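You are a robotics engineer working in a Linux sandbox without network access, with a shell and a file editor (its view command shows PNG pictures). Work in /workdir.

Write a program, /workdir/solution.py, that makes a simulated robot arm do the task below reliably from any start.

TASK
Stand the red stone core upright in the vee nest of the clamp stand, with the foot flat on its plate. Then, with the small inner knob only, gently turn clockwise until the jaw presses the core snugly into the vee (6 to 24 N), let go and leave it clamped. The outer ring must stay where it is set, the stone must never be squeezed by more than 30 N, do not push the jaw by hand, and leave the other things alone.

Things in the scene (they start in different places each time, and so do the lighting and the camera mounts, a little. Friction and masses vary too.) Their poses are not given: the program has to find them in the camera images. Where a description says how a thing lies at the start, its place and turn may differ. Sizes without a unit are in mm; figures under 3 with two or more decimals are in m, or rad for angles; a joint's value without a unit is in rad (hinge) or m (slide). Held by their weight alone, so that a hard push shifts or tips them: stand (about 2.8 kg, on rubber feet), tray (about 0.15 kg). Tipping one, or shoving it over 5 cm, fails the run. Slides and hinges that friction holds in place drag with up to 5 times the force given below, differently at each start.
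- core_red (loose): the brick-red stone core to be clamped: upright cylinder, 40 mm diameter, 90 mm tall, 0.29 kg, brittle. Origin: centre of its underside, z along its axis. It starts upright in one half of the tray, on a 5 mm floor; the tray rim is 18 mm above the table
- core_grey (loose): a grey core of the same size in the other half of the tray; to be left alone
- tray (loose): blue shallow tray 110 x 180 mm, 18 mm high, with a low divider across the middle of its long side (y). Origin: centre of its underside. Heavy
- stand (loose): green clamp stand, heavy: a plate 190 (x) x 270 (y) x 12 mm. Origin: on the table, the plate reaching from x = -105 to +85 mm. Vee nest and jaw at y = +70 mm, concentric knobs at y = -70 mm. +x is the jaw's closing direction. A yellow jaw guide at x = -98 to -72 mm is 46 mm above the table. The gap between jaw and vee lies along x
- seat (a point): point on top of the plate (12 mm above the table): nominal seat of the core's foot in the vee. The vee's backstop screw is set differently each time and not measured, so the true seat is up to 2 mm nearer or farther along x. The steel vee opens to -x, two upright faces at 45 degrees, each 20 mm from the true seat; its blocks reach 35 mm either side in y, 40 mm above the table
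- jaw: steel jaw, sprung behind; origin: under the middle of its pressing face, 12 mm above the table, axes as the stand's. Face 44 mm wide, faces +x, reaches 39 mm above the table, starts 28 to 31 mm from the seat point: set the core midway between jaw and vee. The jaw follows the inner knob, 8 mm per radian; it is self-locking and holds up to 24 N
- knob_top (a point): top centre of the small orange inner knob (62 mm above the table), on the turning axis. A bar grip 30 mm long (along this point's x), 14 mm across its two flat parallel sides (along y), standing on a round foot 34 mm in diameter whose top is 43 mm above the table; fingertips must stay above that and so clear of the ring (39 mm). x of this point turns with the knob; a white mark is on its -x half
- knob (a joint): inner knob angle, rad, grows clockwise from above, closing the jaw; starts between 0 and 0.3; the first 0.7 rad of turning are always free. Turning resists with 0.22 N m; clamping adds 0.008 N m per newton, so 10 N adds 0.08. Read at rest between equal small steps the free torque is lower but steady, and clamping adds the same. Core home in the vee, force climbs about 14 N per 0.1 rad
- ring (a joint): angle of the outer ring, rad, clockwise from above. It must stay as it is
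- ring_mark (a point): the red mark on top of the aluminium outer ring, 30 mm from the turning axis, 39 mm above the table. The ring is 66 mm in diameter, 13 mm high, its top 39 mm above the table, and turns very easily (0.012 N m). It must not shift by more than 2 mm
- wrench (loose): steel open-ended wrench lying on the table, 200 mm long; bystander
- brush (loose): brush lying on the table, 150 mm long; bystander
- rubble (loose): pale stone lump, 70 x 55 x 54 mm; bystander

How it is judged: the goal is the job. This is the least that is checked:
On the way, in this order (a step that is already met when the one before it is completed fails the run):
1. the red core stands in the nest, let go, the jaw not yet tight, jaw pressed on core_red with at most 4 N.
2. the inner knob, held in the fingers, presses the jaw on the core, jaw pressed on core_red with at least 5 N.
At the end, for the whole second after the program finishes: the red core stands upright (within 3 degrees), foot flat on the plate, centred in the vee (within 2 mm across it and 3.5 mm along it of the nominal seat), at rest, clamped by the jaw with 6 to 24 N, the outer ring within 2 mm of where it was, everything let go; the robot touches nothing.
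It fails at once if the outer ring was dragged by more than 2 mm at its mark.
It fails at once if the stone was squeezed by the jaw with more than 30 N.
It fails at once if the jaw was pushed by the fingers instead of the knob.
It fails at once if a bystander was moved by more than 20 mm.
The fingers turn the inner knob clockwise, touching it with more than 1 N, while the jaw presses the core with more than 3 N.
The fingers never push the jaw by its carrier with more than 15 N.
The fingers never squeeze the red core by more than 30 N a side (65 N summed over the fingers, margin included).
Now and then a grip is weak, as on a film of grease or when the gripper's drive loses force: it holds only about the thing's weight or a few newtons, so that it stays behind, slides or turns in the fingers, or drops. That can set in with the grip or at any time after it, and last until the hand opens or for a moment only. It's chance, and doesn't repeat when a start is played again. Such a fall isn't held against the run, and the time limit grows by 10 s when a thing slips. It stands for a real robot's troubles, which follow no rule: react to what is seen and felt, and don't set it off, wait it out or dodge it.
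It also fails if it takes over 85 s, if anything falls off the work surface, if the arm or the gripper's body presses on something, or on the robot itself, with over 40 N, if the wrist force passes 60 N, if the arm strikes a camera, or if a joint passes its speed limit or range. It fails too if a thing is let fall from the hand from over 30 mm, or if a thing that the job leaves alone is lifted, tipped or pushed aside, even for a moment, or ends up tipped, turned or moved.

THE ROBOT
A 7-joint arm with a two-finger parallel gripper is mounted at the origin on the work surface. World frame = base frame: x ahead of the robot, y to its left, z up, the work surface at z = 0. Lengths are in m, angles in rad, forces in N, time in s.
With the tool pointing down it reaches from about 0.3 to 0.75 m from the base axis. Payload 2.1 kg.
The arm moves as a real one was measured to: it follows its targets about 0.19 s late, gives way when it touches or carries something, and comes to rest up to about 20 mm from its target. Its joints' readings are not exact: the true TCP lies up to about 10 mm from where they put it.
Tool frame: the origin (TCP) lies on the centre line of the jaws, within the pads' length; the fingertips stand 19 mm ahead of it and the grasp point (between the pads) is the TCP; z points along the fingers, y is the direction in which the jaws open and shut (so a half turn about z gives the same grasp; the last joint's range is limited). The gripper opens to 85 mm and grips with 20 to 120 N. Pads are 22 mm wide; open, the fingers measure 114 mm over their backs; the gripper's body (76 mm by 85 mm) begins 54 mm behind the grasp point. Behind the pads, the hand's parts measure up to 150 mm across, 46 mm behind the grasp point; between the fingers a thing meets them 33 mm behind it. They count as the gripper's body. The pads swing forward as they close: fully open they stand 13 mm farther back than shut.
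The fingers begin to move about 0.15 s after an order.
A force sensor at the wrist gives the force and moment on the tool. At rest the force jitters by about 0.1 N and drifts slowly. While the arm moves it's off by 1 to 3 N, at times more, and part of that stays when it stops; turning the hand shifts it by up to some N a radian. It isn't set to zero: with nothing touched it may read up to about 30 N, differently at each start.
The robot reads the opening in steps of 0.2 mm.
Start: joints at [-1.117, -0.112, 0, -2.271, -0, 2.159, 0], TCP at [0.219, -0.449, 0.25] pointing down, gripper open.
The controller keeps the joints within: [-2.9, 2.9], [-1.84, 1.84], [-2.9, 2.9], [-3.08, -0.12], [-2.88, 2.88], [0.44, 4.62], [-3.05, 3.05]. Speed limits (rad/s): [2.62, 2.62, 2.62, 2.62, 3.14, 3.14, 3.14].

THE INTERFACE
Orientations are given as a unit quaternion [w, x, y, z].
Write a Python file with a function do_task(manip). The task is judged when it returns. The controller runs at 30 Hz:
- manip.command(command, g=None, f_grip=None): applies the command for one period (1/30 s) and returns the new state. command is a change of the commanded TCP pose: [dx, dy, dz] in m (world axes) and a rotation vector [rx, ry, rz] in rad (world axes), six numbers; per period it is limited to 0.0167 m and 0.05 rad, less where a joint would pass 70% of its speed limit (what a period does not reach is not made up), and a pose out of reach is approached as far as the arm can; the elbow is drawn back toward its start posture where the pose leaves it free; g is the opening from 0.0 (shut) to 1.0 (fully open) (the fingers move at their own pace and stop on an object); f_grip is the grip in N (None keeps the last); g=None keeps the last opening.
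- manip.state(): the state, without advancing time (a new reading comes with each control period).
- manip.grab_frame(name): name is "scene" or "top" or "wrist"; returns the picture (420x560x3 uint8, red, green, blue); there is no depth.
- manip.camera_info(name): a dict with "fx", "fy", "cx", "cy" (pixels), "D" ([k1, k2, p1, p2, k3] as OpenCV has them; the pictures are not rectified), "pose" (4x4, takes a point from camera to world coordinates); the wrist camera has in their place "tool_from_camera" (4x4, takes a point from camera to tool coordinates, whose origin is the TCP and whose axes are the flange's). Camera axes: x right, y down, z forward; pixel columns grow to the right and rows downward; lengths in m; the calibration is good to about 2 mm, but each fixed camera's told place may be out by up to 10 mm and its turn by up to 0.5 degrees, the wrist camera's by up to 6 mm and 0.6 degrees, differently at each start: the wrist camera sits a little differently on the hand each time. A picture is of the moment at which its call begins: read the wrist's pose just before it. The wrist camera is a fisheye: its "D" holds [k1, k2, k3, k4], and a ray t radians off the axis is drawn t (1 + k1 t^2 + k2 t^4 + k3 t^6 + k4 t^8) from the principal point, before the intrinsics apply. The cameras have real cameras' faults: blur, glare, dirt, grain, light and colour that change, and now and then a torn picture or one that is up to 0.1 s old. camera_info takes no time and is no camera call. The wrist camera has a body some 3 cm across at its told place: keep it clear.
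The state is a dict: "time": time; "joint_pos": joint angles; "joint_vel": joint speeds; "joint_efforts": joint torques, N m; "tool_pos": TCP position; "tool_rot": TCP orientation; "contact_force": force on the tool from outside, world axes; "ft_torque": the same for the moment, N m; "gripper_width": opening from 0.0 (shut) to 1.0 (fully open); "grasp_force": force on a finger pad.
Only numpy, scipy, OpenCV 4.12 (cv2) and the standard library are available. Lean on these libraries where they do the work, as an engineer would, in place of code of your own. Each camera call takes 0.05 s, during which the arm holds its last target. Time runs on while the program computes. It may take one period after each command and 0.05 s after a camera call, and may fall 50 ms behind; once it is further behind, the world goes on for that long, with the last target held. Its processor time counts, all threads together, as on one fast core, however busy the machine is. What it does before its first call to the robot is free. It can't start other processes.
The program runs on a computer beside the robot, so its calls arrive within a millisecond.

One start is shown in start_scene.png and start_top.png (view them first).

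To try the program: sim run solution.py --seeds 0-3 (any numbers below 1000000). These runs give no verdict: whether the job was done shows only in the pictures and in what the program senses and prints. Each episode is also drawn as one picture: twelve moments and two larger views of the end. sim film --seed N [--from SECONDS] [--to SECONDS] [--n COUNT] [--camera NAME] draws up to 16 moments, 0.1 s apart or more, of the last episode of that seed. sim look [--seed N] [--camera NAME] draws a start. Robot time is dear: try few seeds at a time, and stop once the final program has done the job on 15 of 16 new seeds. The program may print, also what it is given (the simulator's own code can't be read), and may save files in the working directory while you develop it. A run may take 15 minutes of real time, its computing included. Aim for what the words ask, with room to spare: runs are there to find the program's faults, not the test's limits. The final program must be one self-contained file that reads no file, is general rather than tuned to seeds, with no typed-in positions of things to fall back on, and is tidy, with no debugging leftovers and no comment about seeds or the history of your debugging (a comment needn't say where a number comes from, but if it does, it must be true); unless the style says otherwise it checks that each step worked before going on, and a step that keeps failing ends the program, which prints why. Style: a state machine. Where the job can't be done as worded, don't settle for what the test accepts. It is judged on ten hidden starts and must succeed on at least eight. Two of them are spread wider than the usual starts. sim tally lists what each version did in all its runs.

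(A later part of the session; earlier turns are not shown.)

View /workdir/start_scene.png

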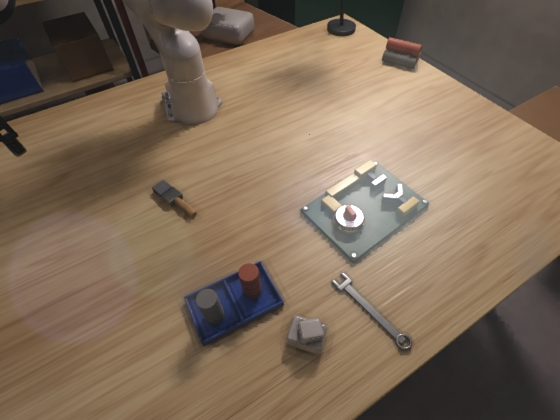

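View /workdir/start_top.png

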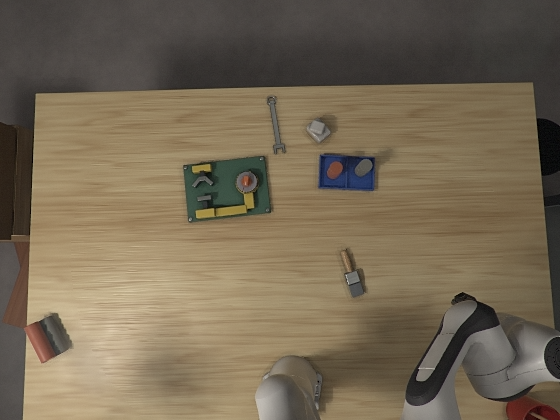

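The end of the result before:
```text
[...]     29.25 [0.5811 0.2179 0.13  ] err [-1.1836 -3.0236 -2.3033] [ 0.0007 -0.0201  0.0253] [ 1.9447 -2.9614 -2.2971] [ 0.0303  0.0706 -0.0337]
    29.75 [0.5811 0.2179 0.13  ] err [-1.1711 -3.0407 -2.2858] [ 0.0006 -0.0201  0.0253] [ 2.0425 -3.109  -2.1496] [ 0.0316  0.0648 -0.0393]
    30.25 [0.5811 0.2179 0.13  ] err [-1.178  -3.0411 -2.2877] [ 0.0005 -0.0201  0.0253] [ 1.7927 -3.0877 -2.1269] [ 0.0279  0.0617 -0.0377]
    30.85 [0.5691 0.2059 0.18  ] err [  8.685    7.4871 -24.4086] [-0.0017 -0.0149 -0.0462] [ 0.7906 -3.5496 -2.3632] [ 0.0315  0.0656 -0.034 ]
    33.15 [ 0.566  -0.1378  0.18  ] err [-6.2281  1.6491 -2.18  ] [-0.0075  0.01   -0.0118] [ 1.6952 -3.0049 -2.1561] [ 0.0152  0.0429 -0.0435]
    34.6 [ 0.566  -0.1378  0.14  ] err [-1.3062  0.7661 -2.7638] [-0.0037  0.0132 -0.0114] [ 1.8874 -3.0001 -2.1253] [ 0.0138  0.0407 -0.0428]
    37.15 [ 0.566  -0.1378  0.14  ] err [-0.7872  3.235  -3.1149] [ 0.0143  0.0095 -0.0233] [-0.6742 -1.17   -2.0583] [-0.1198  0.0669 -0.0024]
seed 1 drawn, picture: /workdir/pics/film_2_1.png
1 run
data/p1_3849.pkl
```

```bash
cd /workdir; python3 - <<'E'
import cv2,numpy as np,pickle
info,log,fr=pickle.load(open('data/p1_3849.pkl','rb'))
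print(info['wrist'])
ims=[f[3][...,::-1] for f in fr if f[1]=='wrist' and f[0] not in('start','s0b')]
cv2.imwrite('pics/m.png',np.vstack([np.hstack(ims[i*3:i*3+3]) for i in range(4)]))
E
```

View /workdir/pics/m.png

View /workdir/pics/film_2_1.png

```text
{'fx': 133.4375, 'fy': 133.17499999999998, 'cx': 280.375, 'cy': 207.44375, 'D': array([ 0.1013, -0.0175,  0.    ,  0.    ]), 'tool_from_camera': array([[ 8.11353170e-04,  9.57134416e-01,  2.89642974e-01,
        -7.35501874e-02],
       [-9.99999635e-01,  8.54098210e-04, -2.11775099e-05,
        -2.37534206e-03],
       [-2.67653269e-04, -2.89642851e-01,  9.57134759e-01,
        -1.23062029e-01],
       [ 0.00000000e+00,  0.00000000e+00,  0.00000000e+00,
         1.00000000e+00]])}
```

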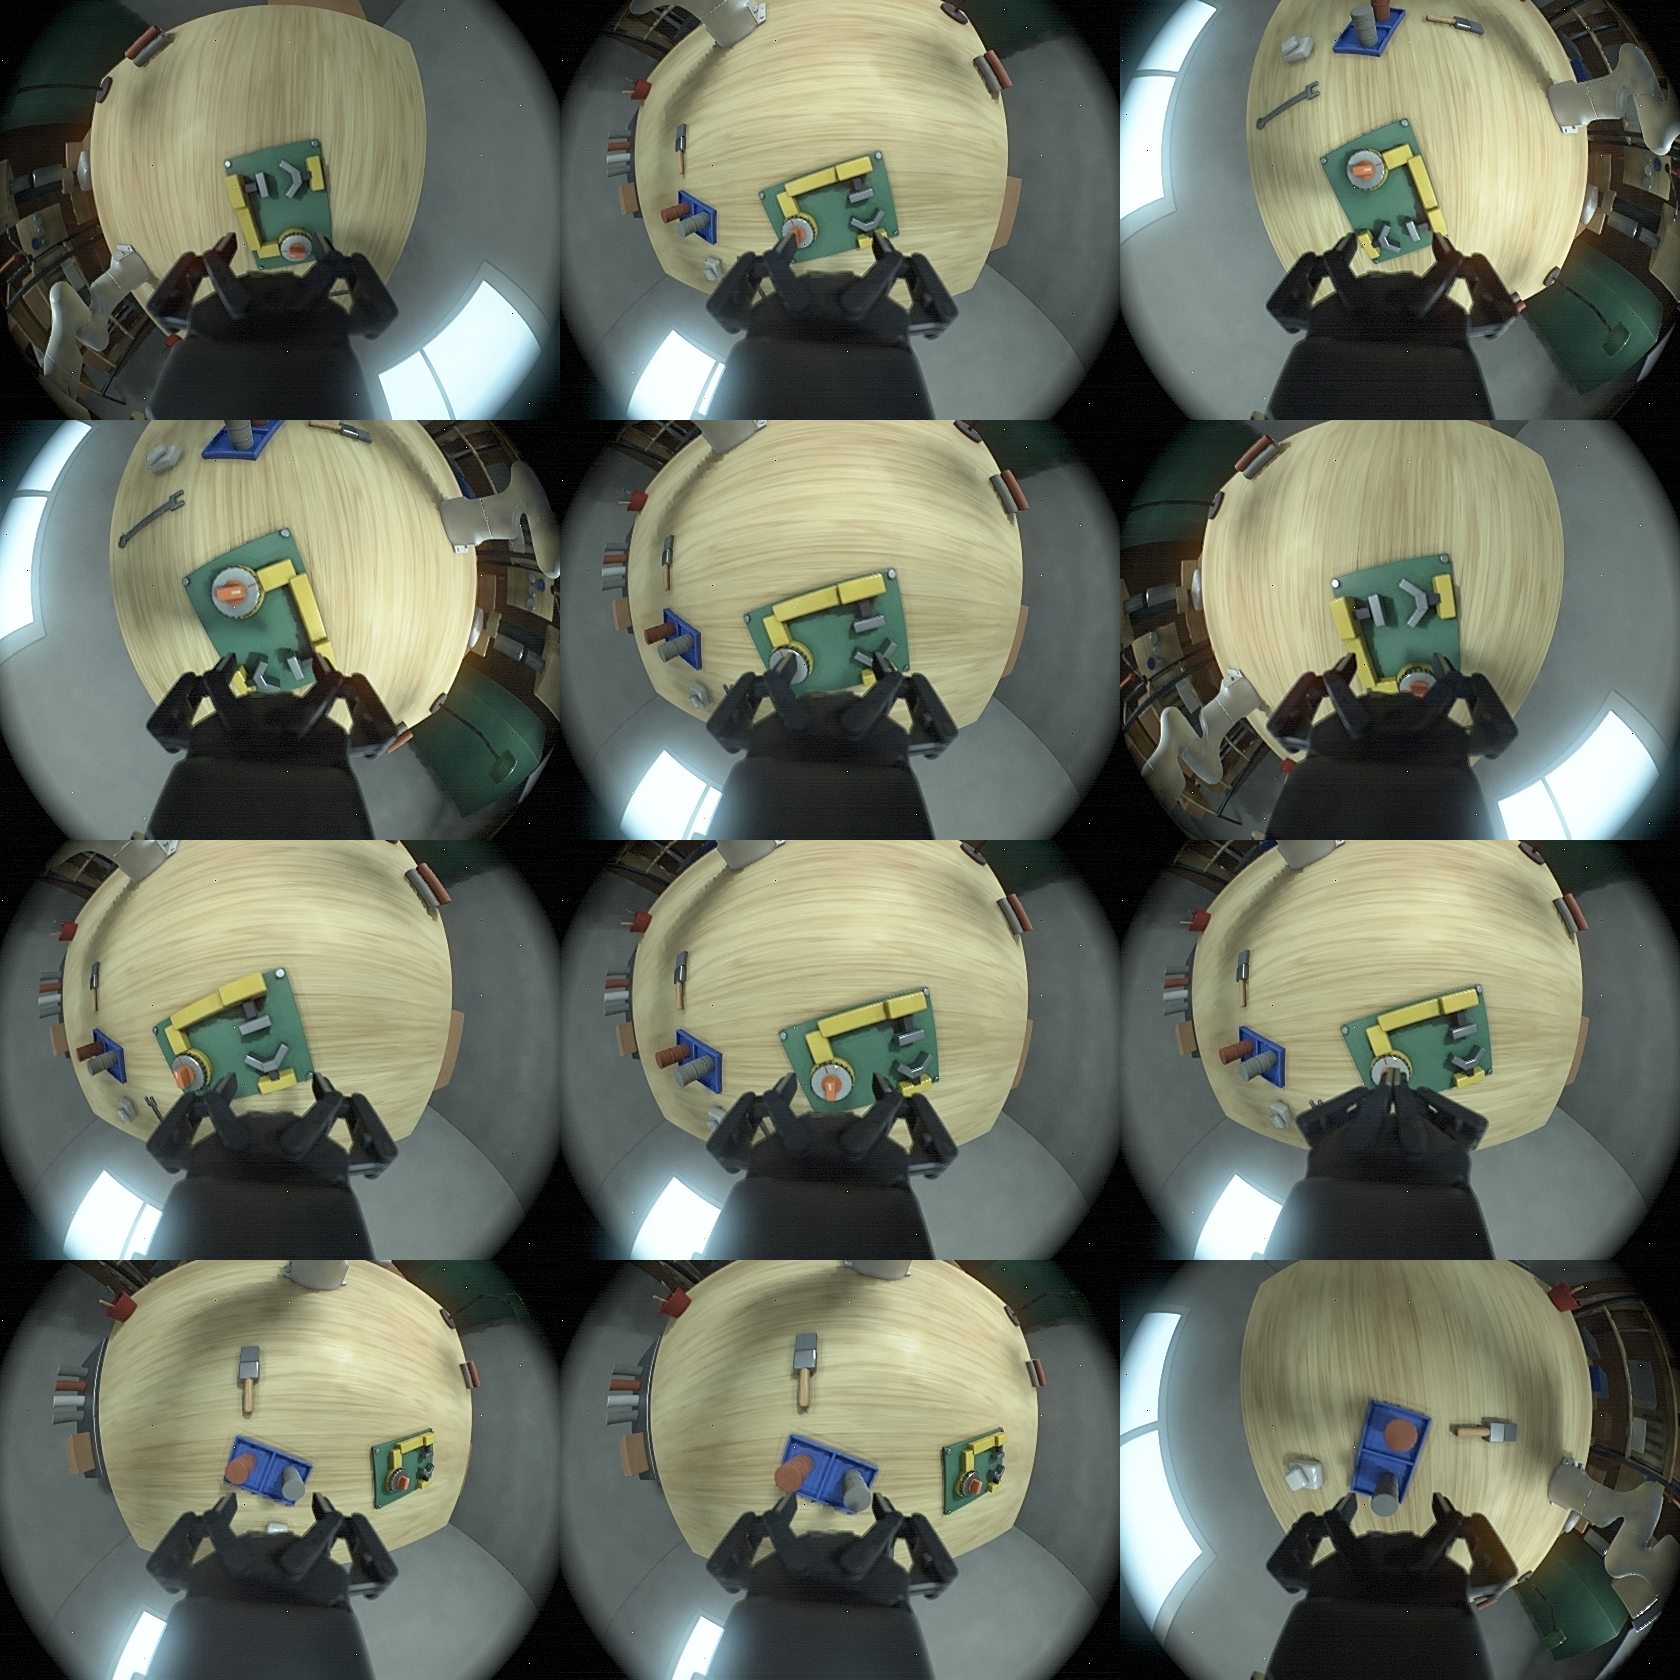

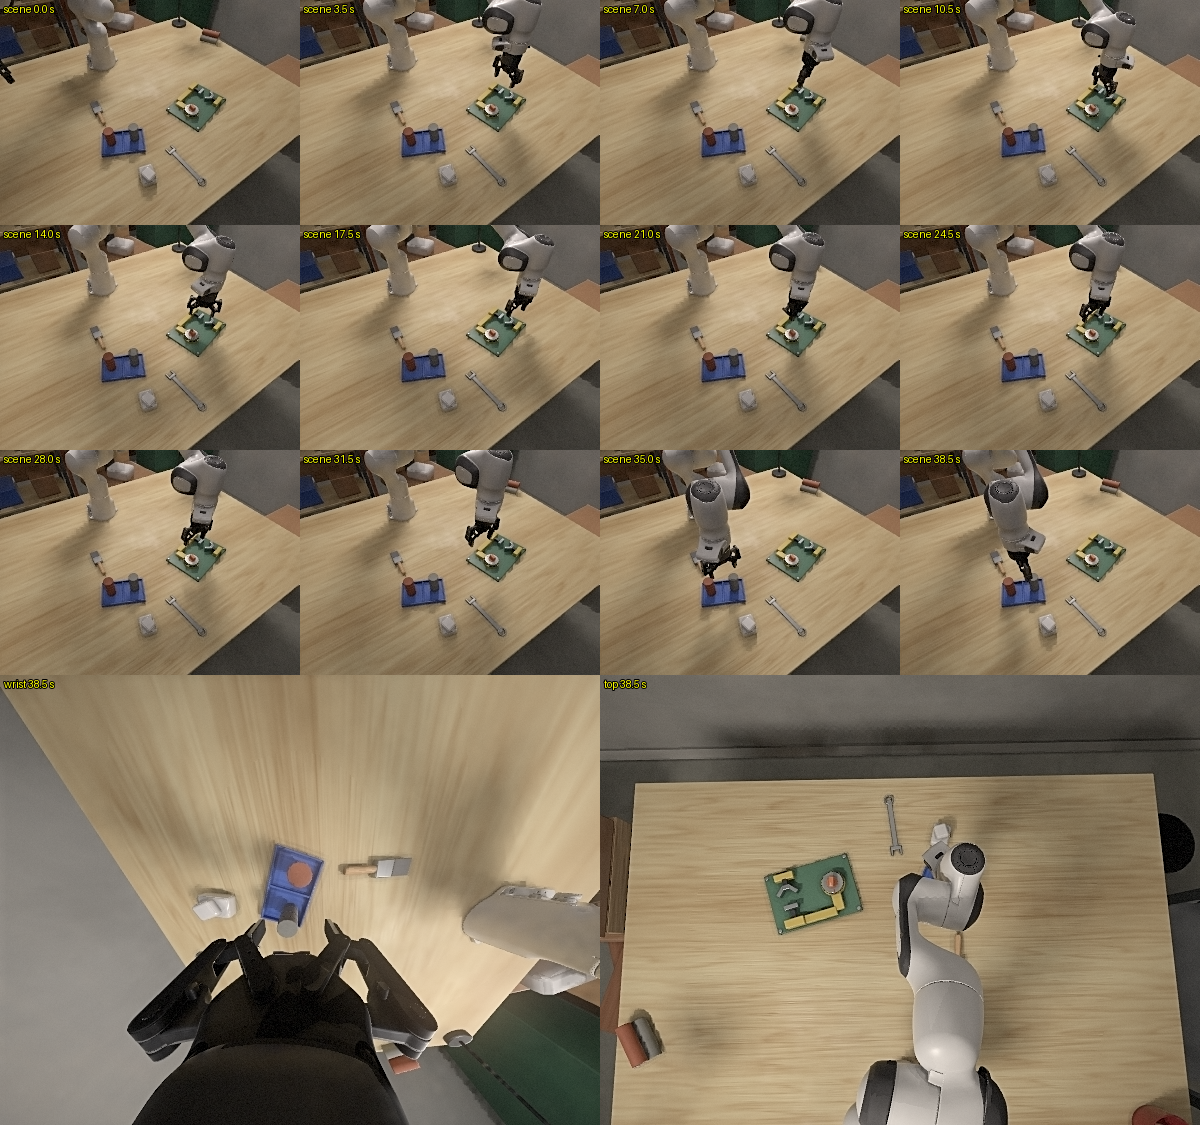

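```bash
cd /workdir; python3 - <<'E'
import cv2,numpy as np,pickle
info,log,fr=pickle.load(open('data/p1_3849.pkl','rb'))
F={f[0]:f[3][...,::-1] for f in fr if f[1]=='wrist'}
z=lambda k,x,y:cv2.resize(F[k][y:y+180,x:x+190],None,fx=4.5,fy=4.5,interpolation=cv2.INTER_CUBIC)
cv2.imwrite('pics/m.png',np.vstack([np.hstack([z('s3',175,100),z('s5',185,115)]),np.hstack([z('s6',145,115),z('s7',205,125)])]))
E
```

View /workdir/pics/m.png

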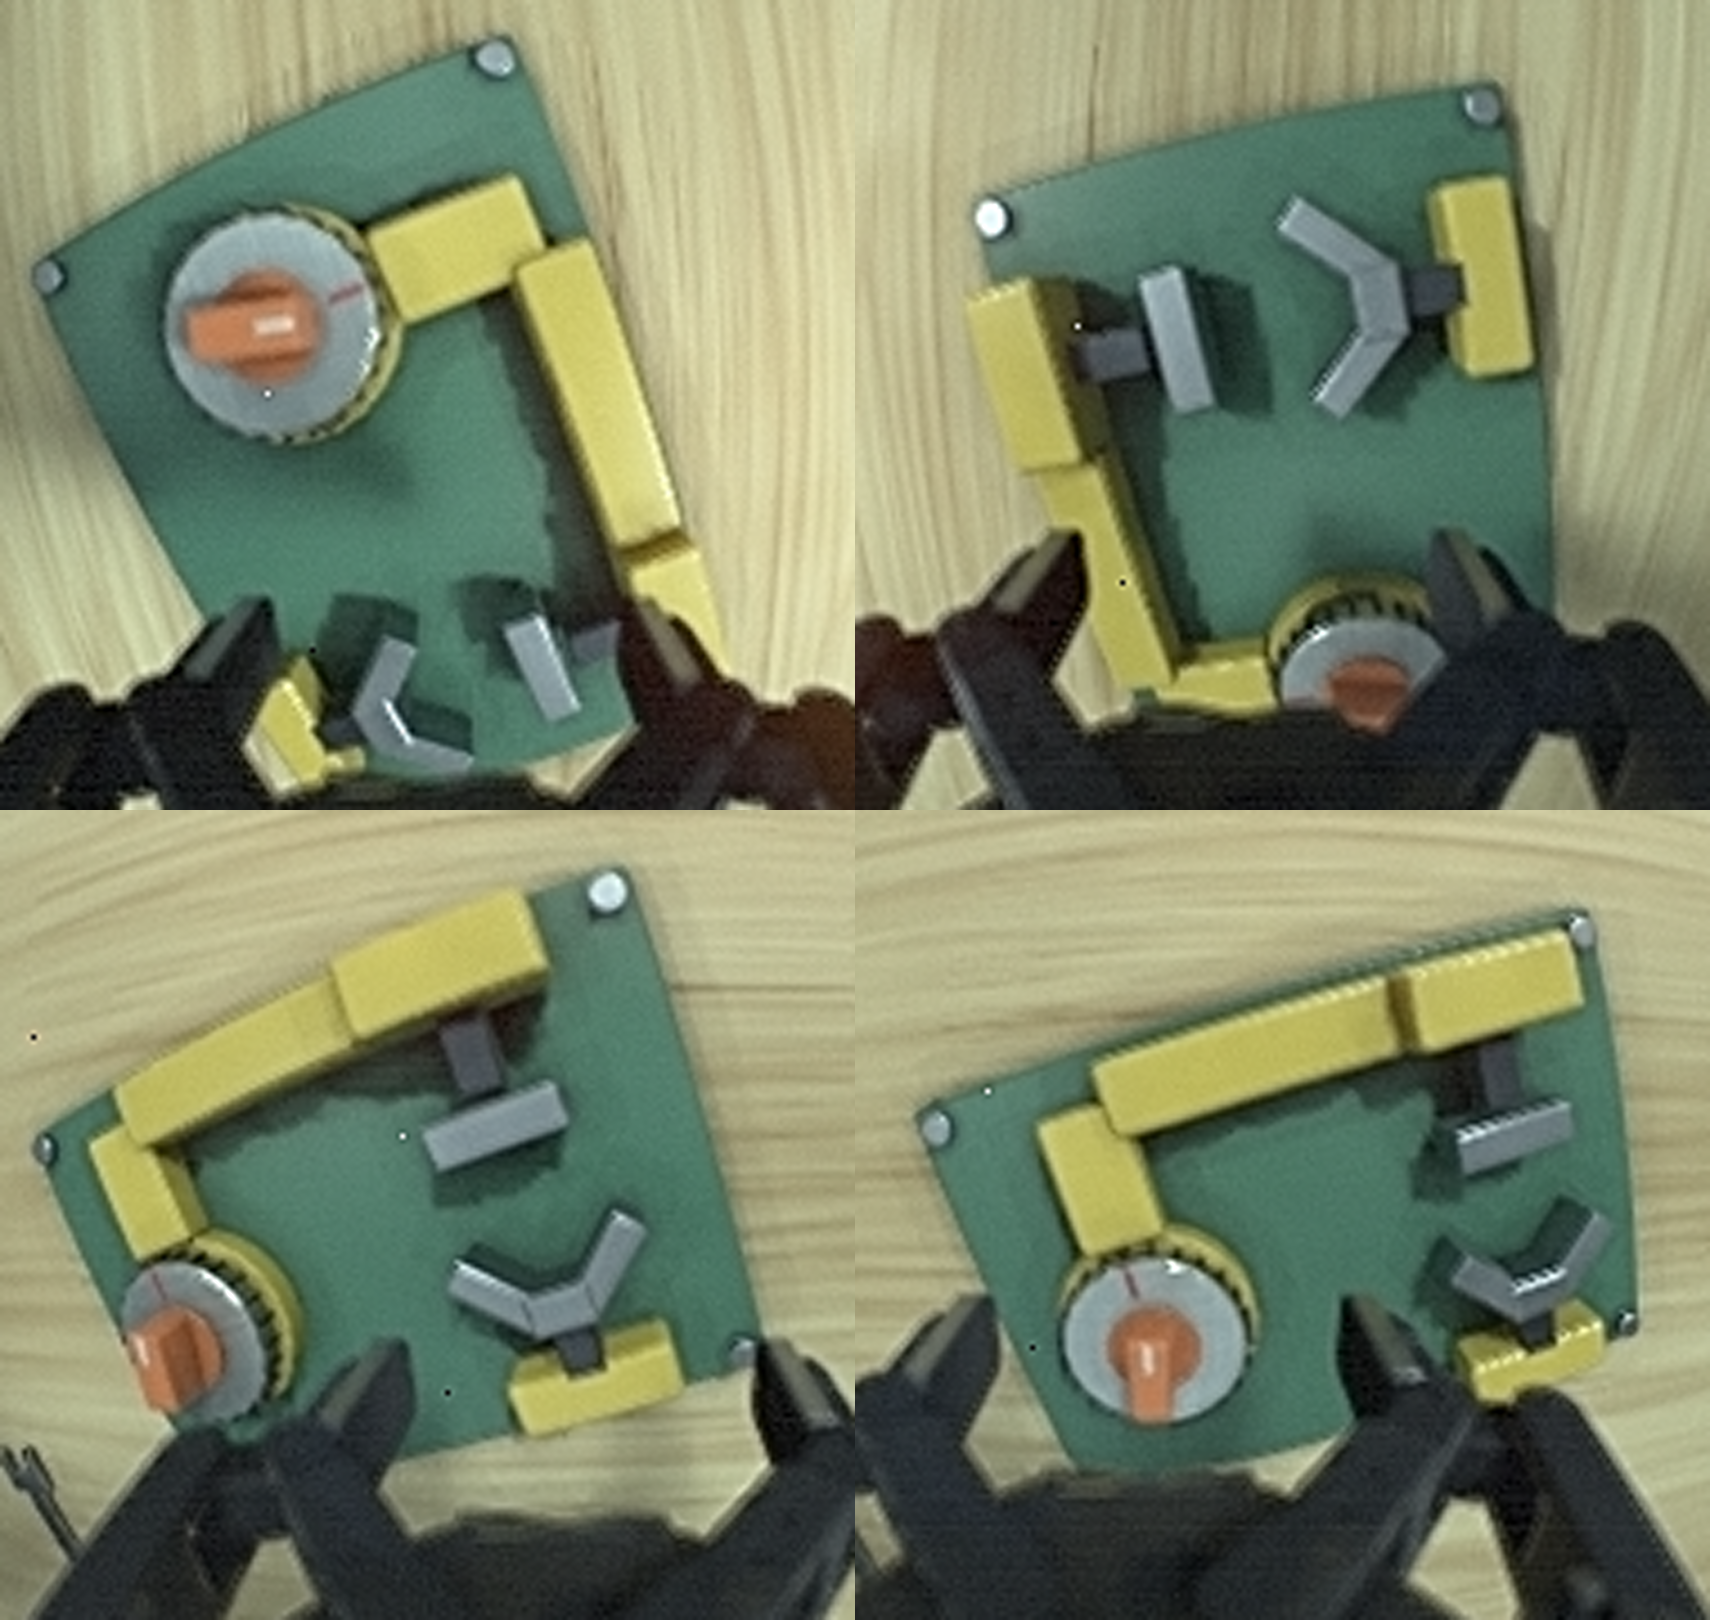

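```bash
cd /workdir; cat > dev/plot.py <<'E'
import cv2,numpy as np
COL=[(0,0,220),(0,150,0),(220,0,0),(0,160,200),(200,0,200),(180,160,0),(0,0,0)]
def plot(panels,fn='pics/m.png',W=1500,H=260):
    out=[]
    for name,t,Y in panels:
        t=np.asarray(t,float);Y=np.asarray(Y,float).reshape(len(t),-1);im=np.full((H,W,3),255,'u1')
        lo,hi=np.nanmin(Y),np.nanmax(Y);hi+=1e-9
        X=lambda v:(70+(v-t.min())/(np.ptp(t)+1e-12)*(W-80));V=lambda v:(H-20-(v-lo)/(hi-lo)*(H-35))
        def ticks(a,b,n):
            s=10**np.floor(np.log10((b-a)/n));s*=[k for k in(1,2,5,10) if (b-a)/(s*k)<=n][0];return np.arange(np.ceil(a/s)*s,b,s)
        for v in ticks(lo,hi,8): cv2.line(im,(70,int(V(v))),(W,int(V(v))),(220,)*3);cv2.putText(im,'%.4g'%round(v,8),(2,int(V(v))+4),0,.4,(0,0,0))
        for v in ticks(t.min(),t.max(),25): cv2.line(im,(int(X(v)),0),(int(X(v)),H-20),(220,)*3);cv2.putText(im,'%.4g'%round(v,8),(int(X(v))-10,H-5),0,.4,(0,0,0))
        for k in range(Y.shape[1]): cv2.polylines(im,[np.c_[X(t),V(Y[:,k])].astype('i4')],False,COL[k%7],1,cv2.LINE_AA)
        cv2.putText(im,name,(80,14),0,.5,(0,0,0));out.append(im)
    cv2.imwrite(fn,np.vstack(out))
E
cat > dev/kin.py <<'E'
import numpy as np
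A=[0,0,0,.0825,-.0825,0,.088];Dd=[.333,0,.316,0,.384,0,0];AL=np.array([0,-1,1,1,-1,1,1])*np.pi/2
def fk(q,L=0.107):
    T=np.eye(4);o=[];z=[]
    for a,d,al,t in zip(A,Dd,AL,q):
        ca,sa,c,s=np.cos(al),np.sin(al),np.cos(t),np.sin(t)
        T=T@np.array([[c,-s,0,a],[s*ca,c*ca,-sa,-d*sa],[s*sa,c*sa,ca,d*ca],[0,0,0,1]]);o.append(T[:3,3]);z.append(T[:3,2])
    p=T[:3,3]+L*T[:3,2];z=np.array(z)
    return p,T[:3,:3],np.vstack([np.cross(z,p-np.array(o)).T,z.T])
E
cd dev; python3 - <<'E'
import numpy as np,pickle
from plot import plot
from kin import fk
from scipy.spatial.transform import Rotation as Rot
np.set_printoptions(precision=4,suppress=True)
info,log,fr=pickle.load(open('../data/p1_3849.pkl','rb'))
S=[l[2] for l in log];g=lambda k:np.array([s[k] for s in S]);t=g('time')
for i in (0,200,500,900):
    p,R,J=fk(S[i]['joint_pos']);print(R.T@(S[i]['tool_pos']-p),Rot.from_matrix(R.T@Rot.from_quat(S[i]['tool_rot'],scalar_first=True).as_matrix()).as_rotvec())
P=np.array([l[0] for l in log]);Rc=Rot.from_quat([l[1] for l in log]);R=Rot.from_quat(g('tool_rot'),scalar_first=True)
plot([('err delayed 5 mm',t[5:],(g('tool_pos')[5:]-P[:-5])*1e3),('rot',t[5:],(R[5:]*Rc[:-5].inv()).as_rotvec()),('qd',t,np.clip(g('joint_vel'),-.2,.2)),('F',t,g('contact_force')),('Ftool',t,R.inv().apply(g('contact_force'))),('T',t,g('ft_torque')),('eff7',t,g('joint_efforts')[:,6])],'../pics/m.png',H=230)
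E
```

View /workdir/pics/m.png

```text
[-0.     -0.      0.1544] [ 0.  0. -0.]
[ 0.     -0.      0.1544] [0. 0. 0.]
[-0.     -0.      0.1544] [ 0. -0.  0.]
[-0.     -0.      0.1544] [ 0. -0.  0.]
```

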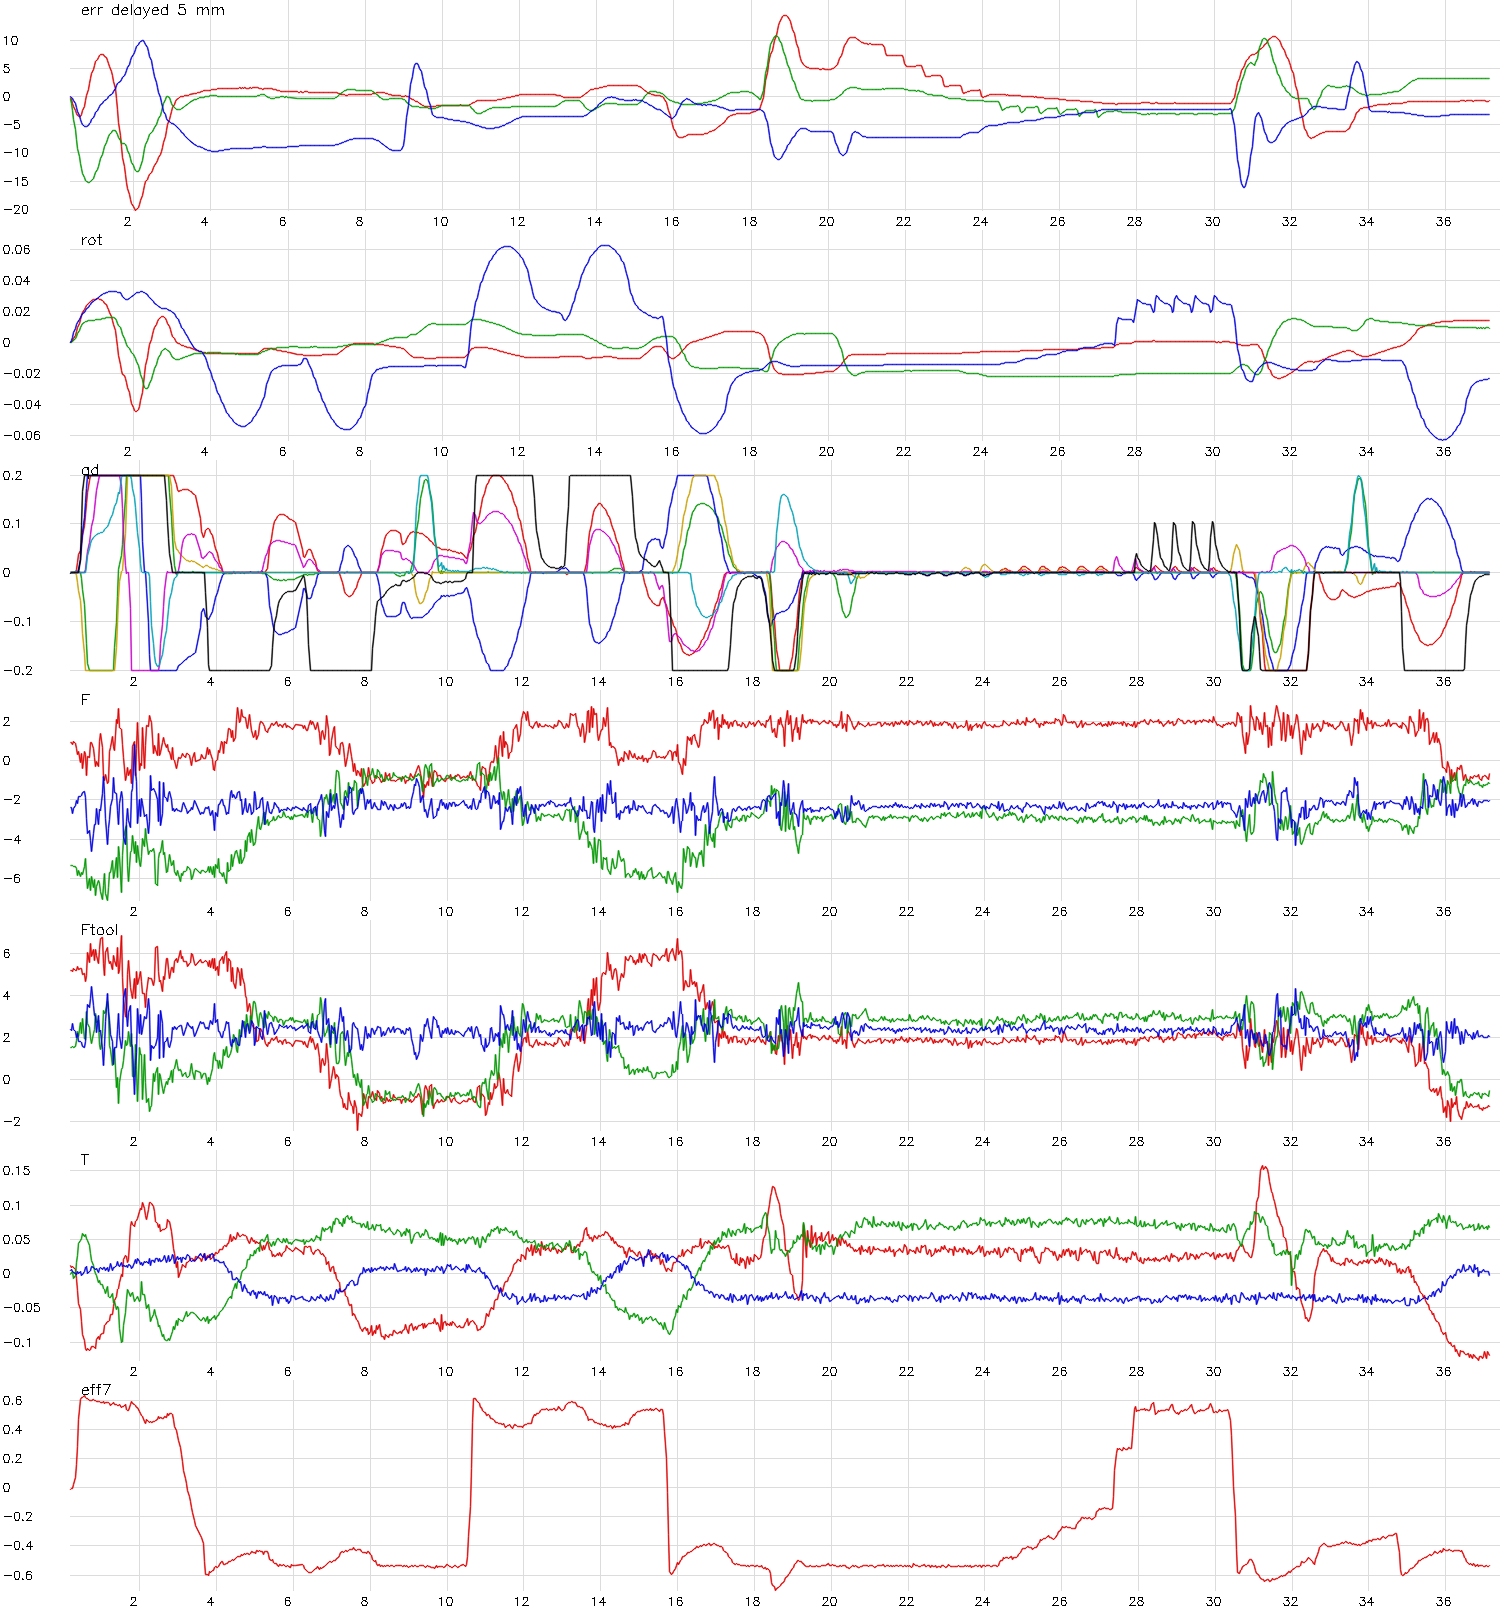

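```bash
cd /workdir/dev; cat > ident.py <<'E'
import numpy as np,pickle
from kin import fk
from scipy.spatial.transform import Rotation as Rot
np.set_printoptions(precision=3,suppress=True,linewidth=170)
info,log,fr=pickle.load(open('../data/p1_3849.pkl','rb'))
S=[l[2] for l in log];g=lambda k:np.array([s[k] for s in S]);t=g('time')
P=np.array([l[0] for l in log]);Rc=Rot.from_quat([l[1] for l in log]);R=Rot.from_quat(g('tool_rot'),scalar_first=True)
for a,b in((21.2,22.05),(27.2,27.6),(28.2,28.75)):
  for i in np.where((t>a)&(t<b))[0]:
    print(round(t[i],3),P[i]*1e3,round(Rc[i].as_euler('xyz')[2],3),g('joint_efforts')[i],g('joint_vel')[i][6].round(3))
i0,i1=np.searchsorted(t,[21.15,23.2]);q=g('joint_pos');E=g('joint_efforts');print(q[i0],q[i1]-q[i0])
dE=E[i1-3:i1+1].mean(0)-E[i0-3:i0+1].mean(0);J=fk(q[i0],.2614)[2];Jf=fk(q[i0])[2];dq=np.linalg.pinv(J)@[.008,0,0,0,0,0]
print(dE,np.array([40,30,50,25,35,25,10])*dq,Jf.T@(np.array([750,750,750,15,15,15])*(Jf@dq)),J.T@(np.array([750,750,750,15,15,15])*(J@dq)))
E
python3 ident.py
```

```text
21.283 [569.626 205.938 130.   ] 0.0 [  0.493 -43.791   0.392  20.99    1.309   1.671  -0.532] -0.002
21.317 [570.589 205.938 130.   ] 0.0 [  0.504 -43.796   0.379  21.004   1.305   1.663  -0.532] -0.001
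21.35 [571.108 205.938 130.   ] 0.0 [  0.468 -43.757   0.36   21.08    1.322   1.666  -0.53 ] -0.002
21.383 [571.108 205.938 130.   ] 0.0 [  0.393 -43.714   0.267  21.261   1.308   1.671  -0.538] -0.003
21.417 [571.108 205.938 130.   ] 0.0 [  0.327 -43.666   0.202  21.405   1.312   1.679  -0.543] -0.004
21.45 [571.108 205.938 130.   ] 0.0 [  0.314 -43.677   0.175  21.428   1.314   1.676  -0.535] -0.004
21.483 [571.108 205.938 130.   ] 0.0 [  0.315 -43.677   0.178  21.428   1.314   1.68   -0.537] -0.003
21.517 [571.108 205.938 130.   ] 0.0 [  0.331 -43.672   0.152  21.425   1.318   1.675  -0.54 ] -0.002
21.55 [571.108 205.938 130.   ] 0.0 [  0.316 -43.665   0.155  21.427   1.312   1.679  -0.537] -0.002
21.583 [571.108 205.938 130.   ] 0.0 [  0.332 -43.667   0.155  21.425   1.317   1.67   -0.539] -0.002
21.617 [571.108 205.938 130.   ] 0.0 [  0.33  -43.671   0.148  21.432   1.31    1.67   -0.537] -0.002
21.65 [571.108 205.938 130.   ] 0.0 [  0.341 -43.675   0.147  21.425   1.324   1.677  -0.543] -0.001
21.683 [571.108 205.938 130.   ] 0.0 [  0.347 -43.676   0.132  21.426   1.326   1.679  -0.534] -0.001
21.717 [571.108 205.938 130.   ] 0.0 [  0.35  -43.673   0.123  21.412   1.317   1.676  -0.534] -0.001
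21.75 [571.108 205.938 130.   ] 0.0 [  0.362 -43.684   0.121  21.417   1.318   1.685  -0.539] -0.001
21.783 [571.626 205.938 130.   ] 0.0 [  0.364 -43.672   0.122  21.406   1.314   1.676  -0.532] -0.002
21.817 [572.589 205.938 130.   ] 0.0 [  0.367 -43.668   0.105  21.427   1.325   1.676  -0.532] -0.001
21.85 [573.108 205.938 130.   ] 0.0 [  0.326 -43.64    0.064  21.509   1.321   1.671  -0.539] -0.002
21.883 [573.108 205.938 130.   ] 0.0 [  0.25  -43.6    -0.006  21.684   1.319   1.687  -0.538] -0.003
21.917 [573.108 205.938 130.   ] 0.0 [  0.208 -43.563  -0.043  21.821   1.304   1.689  -0.533] -0.005
21.95 [573.108 205.938 130.   ] 0.0 [  0.21  -43.56   -0.039  21.851   1.315   1.677  -0.541] -0.004
21.983 [573.108 205.938 130.   ] 0.0 [  0.247 -43.562  -0.008  21.843   1.317   1.695  -0.533] -0.005
22.017 [573.108 205.938 130.   ] 0.0 [  0.274 -43.555   0.007  21.85    1.312   1.685  -0.542] -0.005
27.217 [581.108 217.938 130.   ] 0.0 [  0.491 -41.698   0.123  22.996   1.319   1.596  -0.142] 0.001
27.25 [581.108 217.938 130.   ] 0.0 [  0.517 -41.695   0.143  22.996   1.331   1.588  -0.151] 0.0
27.283 [581.108 217.938 130.   ] -0.005 [  0.521 -41.705   0.139  23.006   1.328   1.589  -0.15 ] -0.001
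27.317 [581.108 217.938 130.   ] -0.015 [  0.528 -41.701   0.137  22.998   1.327   1.59   -0.142] 0.0
27.35 [581.108 217.938 130.   ] -0.02 [  0.495 -41.71    0.053  23.006   1.334   1.596  -0.057] -0.0
27.383 [581.108 217.938 130.   ] -0.02 [  0.462 -41.709  -0.089  22.996   1.347   1.596   0.115] 0.001
27.417 [581.108 217.938 130.   ] -0.02 [  0.451 -41.695  -0.187  23.007   1.333   1.595   0.238] 0.0
27.45 [581.108 217.938 130.   ] -0.02 [  0.498 -41.702  -0.143  23.003   1.317   1.585   0.269] -0.001
27.483 [581.108 217.938 130.   ] -0.02 [  0.537 -41.705  -0.089  23.011   1.303   1.599   0.262] -0.001
27.517 [581.108 217.938 130.   ] -0.02 [  0.565 -41.705  -0.039  23.006   1.31    1.593   0.269] -0.001
27.55 [581.108 217.938 130.   ] -0.02 [  0.587 -41.701  -0.015  23.006   1.311   1.591   0.253] -0.001
27.583 [581.108 217.938 130.   ] -0.02 [  0.603 -41.7     0.003  23.018   1.32    1.584   0.254] 0.0
28.217 [581.108 217.938 130.   ] -0.04 [  0.617 -41.715  -0.08   23.015   1.323   1.593   0.538] 0.005
28.25 [581.108 217.938 130.   ] -0.04 [  0.602 -41.71   -0.083  23.009   1.314   1.589   0.532] 0.002
28.283 [581.108 217.938 130.   ] -0.045 [  0.591 -41.711  -0.086  23.012   1.324   1.587   0.532] 0.004
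28.317 [581.108 217.938 130.   ] -0.055 [  0.593 -41.71   -0.088  23.011   1.302   1.591   0.544] 0.003
28.35 [581.108 217.938 130.   ] -0.06 [  0.589 -41.704  -0.107  23.01    1.332   1.594   0.57 ] 0.022
28.383 [581.108 217.938 130.   ] -0.06 [  0.643 -41.715  -0.117  23.007   1.32    1.594   0.586] 0.068
28.417 [581.108 217.938 130.   ] -0.06 [  0.665 -41.713  -0.061  23.013   1.303   1.592   0.542] 0.103
28.45 [581.108 217.938 130.   ] -0.06 [  0.647 -41.71   -0.044  23.016   1.31    1.591   0.501] 0.098
28.483 [581.108 217.938 130.   ] -0.06 [  0.616 -41.703  -0.065  23.022   1.322   1.59    0.515] 0.075
28.517 [581.108 217.938 130.   ] -0.06 [  0.593 -41.713  -0.1    23.01    1.327   1.588   0.528] 0.057
28.55 [581.108 217.938 130.   ] -0.06 [  0.592 -41.72   -0.117  23.013   1.33    1.592   0.526] 0.042
28.583 [581.108 217.938 130.   ] -0.06 [  0.567 -41.709  -0.125  23.007   1.318   1.593   0.528] 0.031
28.617 [581.108 217.938 130.   ] -0.06 [  0.559 -41.704  -0.152  23.02    1.325   1.594   0.529] 0.024
28.65 [581.108 217.938 130.   ] -0.06 [  0.562 -41.714  -0.149  23.014   1.319   1.594   0.533] 0.018
28.683 [581.108 217.938 130.   ] -0.06 [  0.573 -41.71   -0.142  23.018   1.314   1.59    0.532] 0.012
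28.717 [581.108 217.938 130.   ] -0.06 [  0.557 -41.721  -0.138  23.008   1.325   1.593   0.538] 0.009
[ 0.33   0.377  0.019 -1.981 -0.03   2.372  0.383] [ 0.     0.    -0.003  0.     0.003  0.    -0.006]
[-0.099  0.44  -0.422  1.711  0.005  0.046  0.001] [-0.124  0.58  -0.061  0.767  0.021 -0.281 -0.05 ] [-1.251 -0.317 -1.203  1.807 -0.024  0.589  0.   ] [-1.243 -1.193 -1.306  2.678 -0.256  1.453  0.   ]
```

```bash
cd /workdir/dev; cat > armsim.py <<'E'
"""Rough offline arm model (own guess, compared with the logged run) for servo tuning."""
import numpy as np,pickle
from kin import fk,A,Dd,AL
from scipy.spatial.transform import Rotation as Rot
KQ=np.diag([40,30,50,25,35,25,10.]);KX=np.diag([400,400,400,15,15,15.]);DQ=np.diag([4,6,5,5,3,2,1.]);DX=np.diag([37,37,37,2,2,2.])
def mass(q):
    T=np.eye(4);o=[];z=[];M=np.diag([.3,.3,.3,.3,.1,.1,.08]).copy()
    for i,(a,d,al,t) in enumerate(zip(A,Dd,AL,q)):
        ca,sa,c,s=np.cos(al),np.sin(al),np.cos(t),np.sin(t)
        T=T@np.array([[c,-s,0,a],[s*ca,c*ca,-sa,-d*sa],[s*sa,c*sa,ca,d*ca],[0,0,0,1]]);o.append(T[:3,3]);z.append(T[:3,2])
        p=T[:3,3]+T[:3,2]*[0,0,-.06,0,-.1,0,.14][i];J=np.zeros((3,7));J[:,:i+1]=np.cross(z,p-np.array(o)).T
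        M+=[3,3,2.3,2.6,2.3,1.8,1.7][i]*J.T@J
    return M
class Arm:
    def __init__(s,q,fr=(.6,1.0,.6,1.2,.9,.35,.54),bias=(0,.6,0,-.4,0,0,0)):
        s.q=np.array(q,float);s.v=np.zeros(7);s.qc=s.q.copy();s.buf=[s.qc.copy()]*2;s.t=0;s.fr=np.array(fr);s.b=np.array(bias);s.w=1.
    def state(s):
        p,R,J=fk(s.q,.2614)
        return dict(time=s.t,joint_pos=s.q.copy(),joint_vel=s.v+np.random.randn(7)*6e-4,tool_pos=p,tool_rot=Rot.from_matrix(R).as_quat(scalar_first=True),contact_force=np.zeros(3),ft_torque=np.zeros(3),gripper_width=1.,grasp_force=0.,joint_efforts=np.zeros(7))
    def command(s,d,g=None,f_grip=None):
        p,R,J=fk(s.qc,.2614);pt=p+d[:3];Rt=Rot.from_rotvec(d[3:]).as_matrix()@R
        for _ in range(2):
            p,R,J=fk(s.qc,.2614);s.qc=s.qc+np.linalg.pinv(J)@np.r_[pt-p,Rot.from_matrix(Rt@R.T).as_rotvec()]
        s.buf.append(s.qc.copy());qc=s.buf.pop(0);J=fk(s.q)[2];K=KQ+J.T@KX@J;D=DQ+J.T@DX@J;M=mass(s.q);h=1/240
        W=np.linalg.inv(M+h*D);f=getattr(s,'f',np.zeros(7))
        for _ in range(8):
            v=W@(M@s.v+h*(K@(qc-s.q)+s.b+f))
            for it in range(3):
                for j in range(7):
                    n=min(max(f[j]-v[j]/(h*W[j,j]),-s.fr[j]),s.fr[j]);v=v+h*W[:,j]*(n-f[j]);f[j]=n
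            s.v=v;s.q=s.q+h*v
        s.f=f;s.t+=1/30;return s.state()
if __name__=='__main__':
    from plot import plot
    info,log,fr=pickle.load(open('../data/p1_3849.pkl','rb'));log=[l for l in log if l[2]['time']>17.9]
    a=Arm(log[0][2]['joint_pos']);s=a.state();p0=s['tool_pos'];R0=Rot.from_quat(s['tool_rot'],scalar_first=True);o=[]
    for p,qt,st in log:
        R=Rot.from_quat(qt);s=a.command(np.r_[p-p0,(R*R0.inv()).as_rotvec()]);p0,R0=p,R
        o.append([np.r_[(x['tool_pos'])*1e3,(Rot.from_quat(x['tool_rot'],scalar_first=True)*R.inv()).as_rotvec()] for x in(st,s)])
    o=np.array(o);P=np.array([l[0] for l in log])*1e3;o[5:,:,:3]-=P[:-5,None];o=o[5:];t=np.arange(len(o))/30
    plot([(str(k),t,o[:,:,k]) for k in range(5)],'../pics/m.png',H=200)
E
python3 armsim.py
```

View /workdir/pics/m.png

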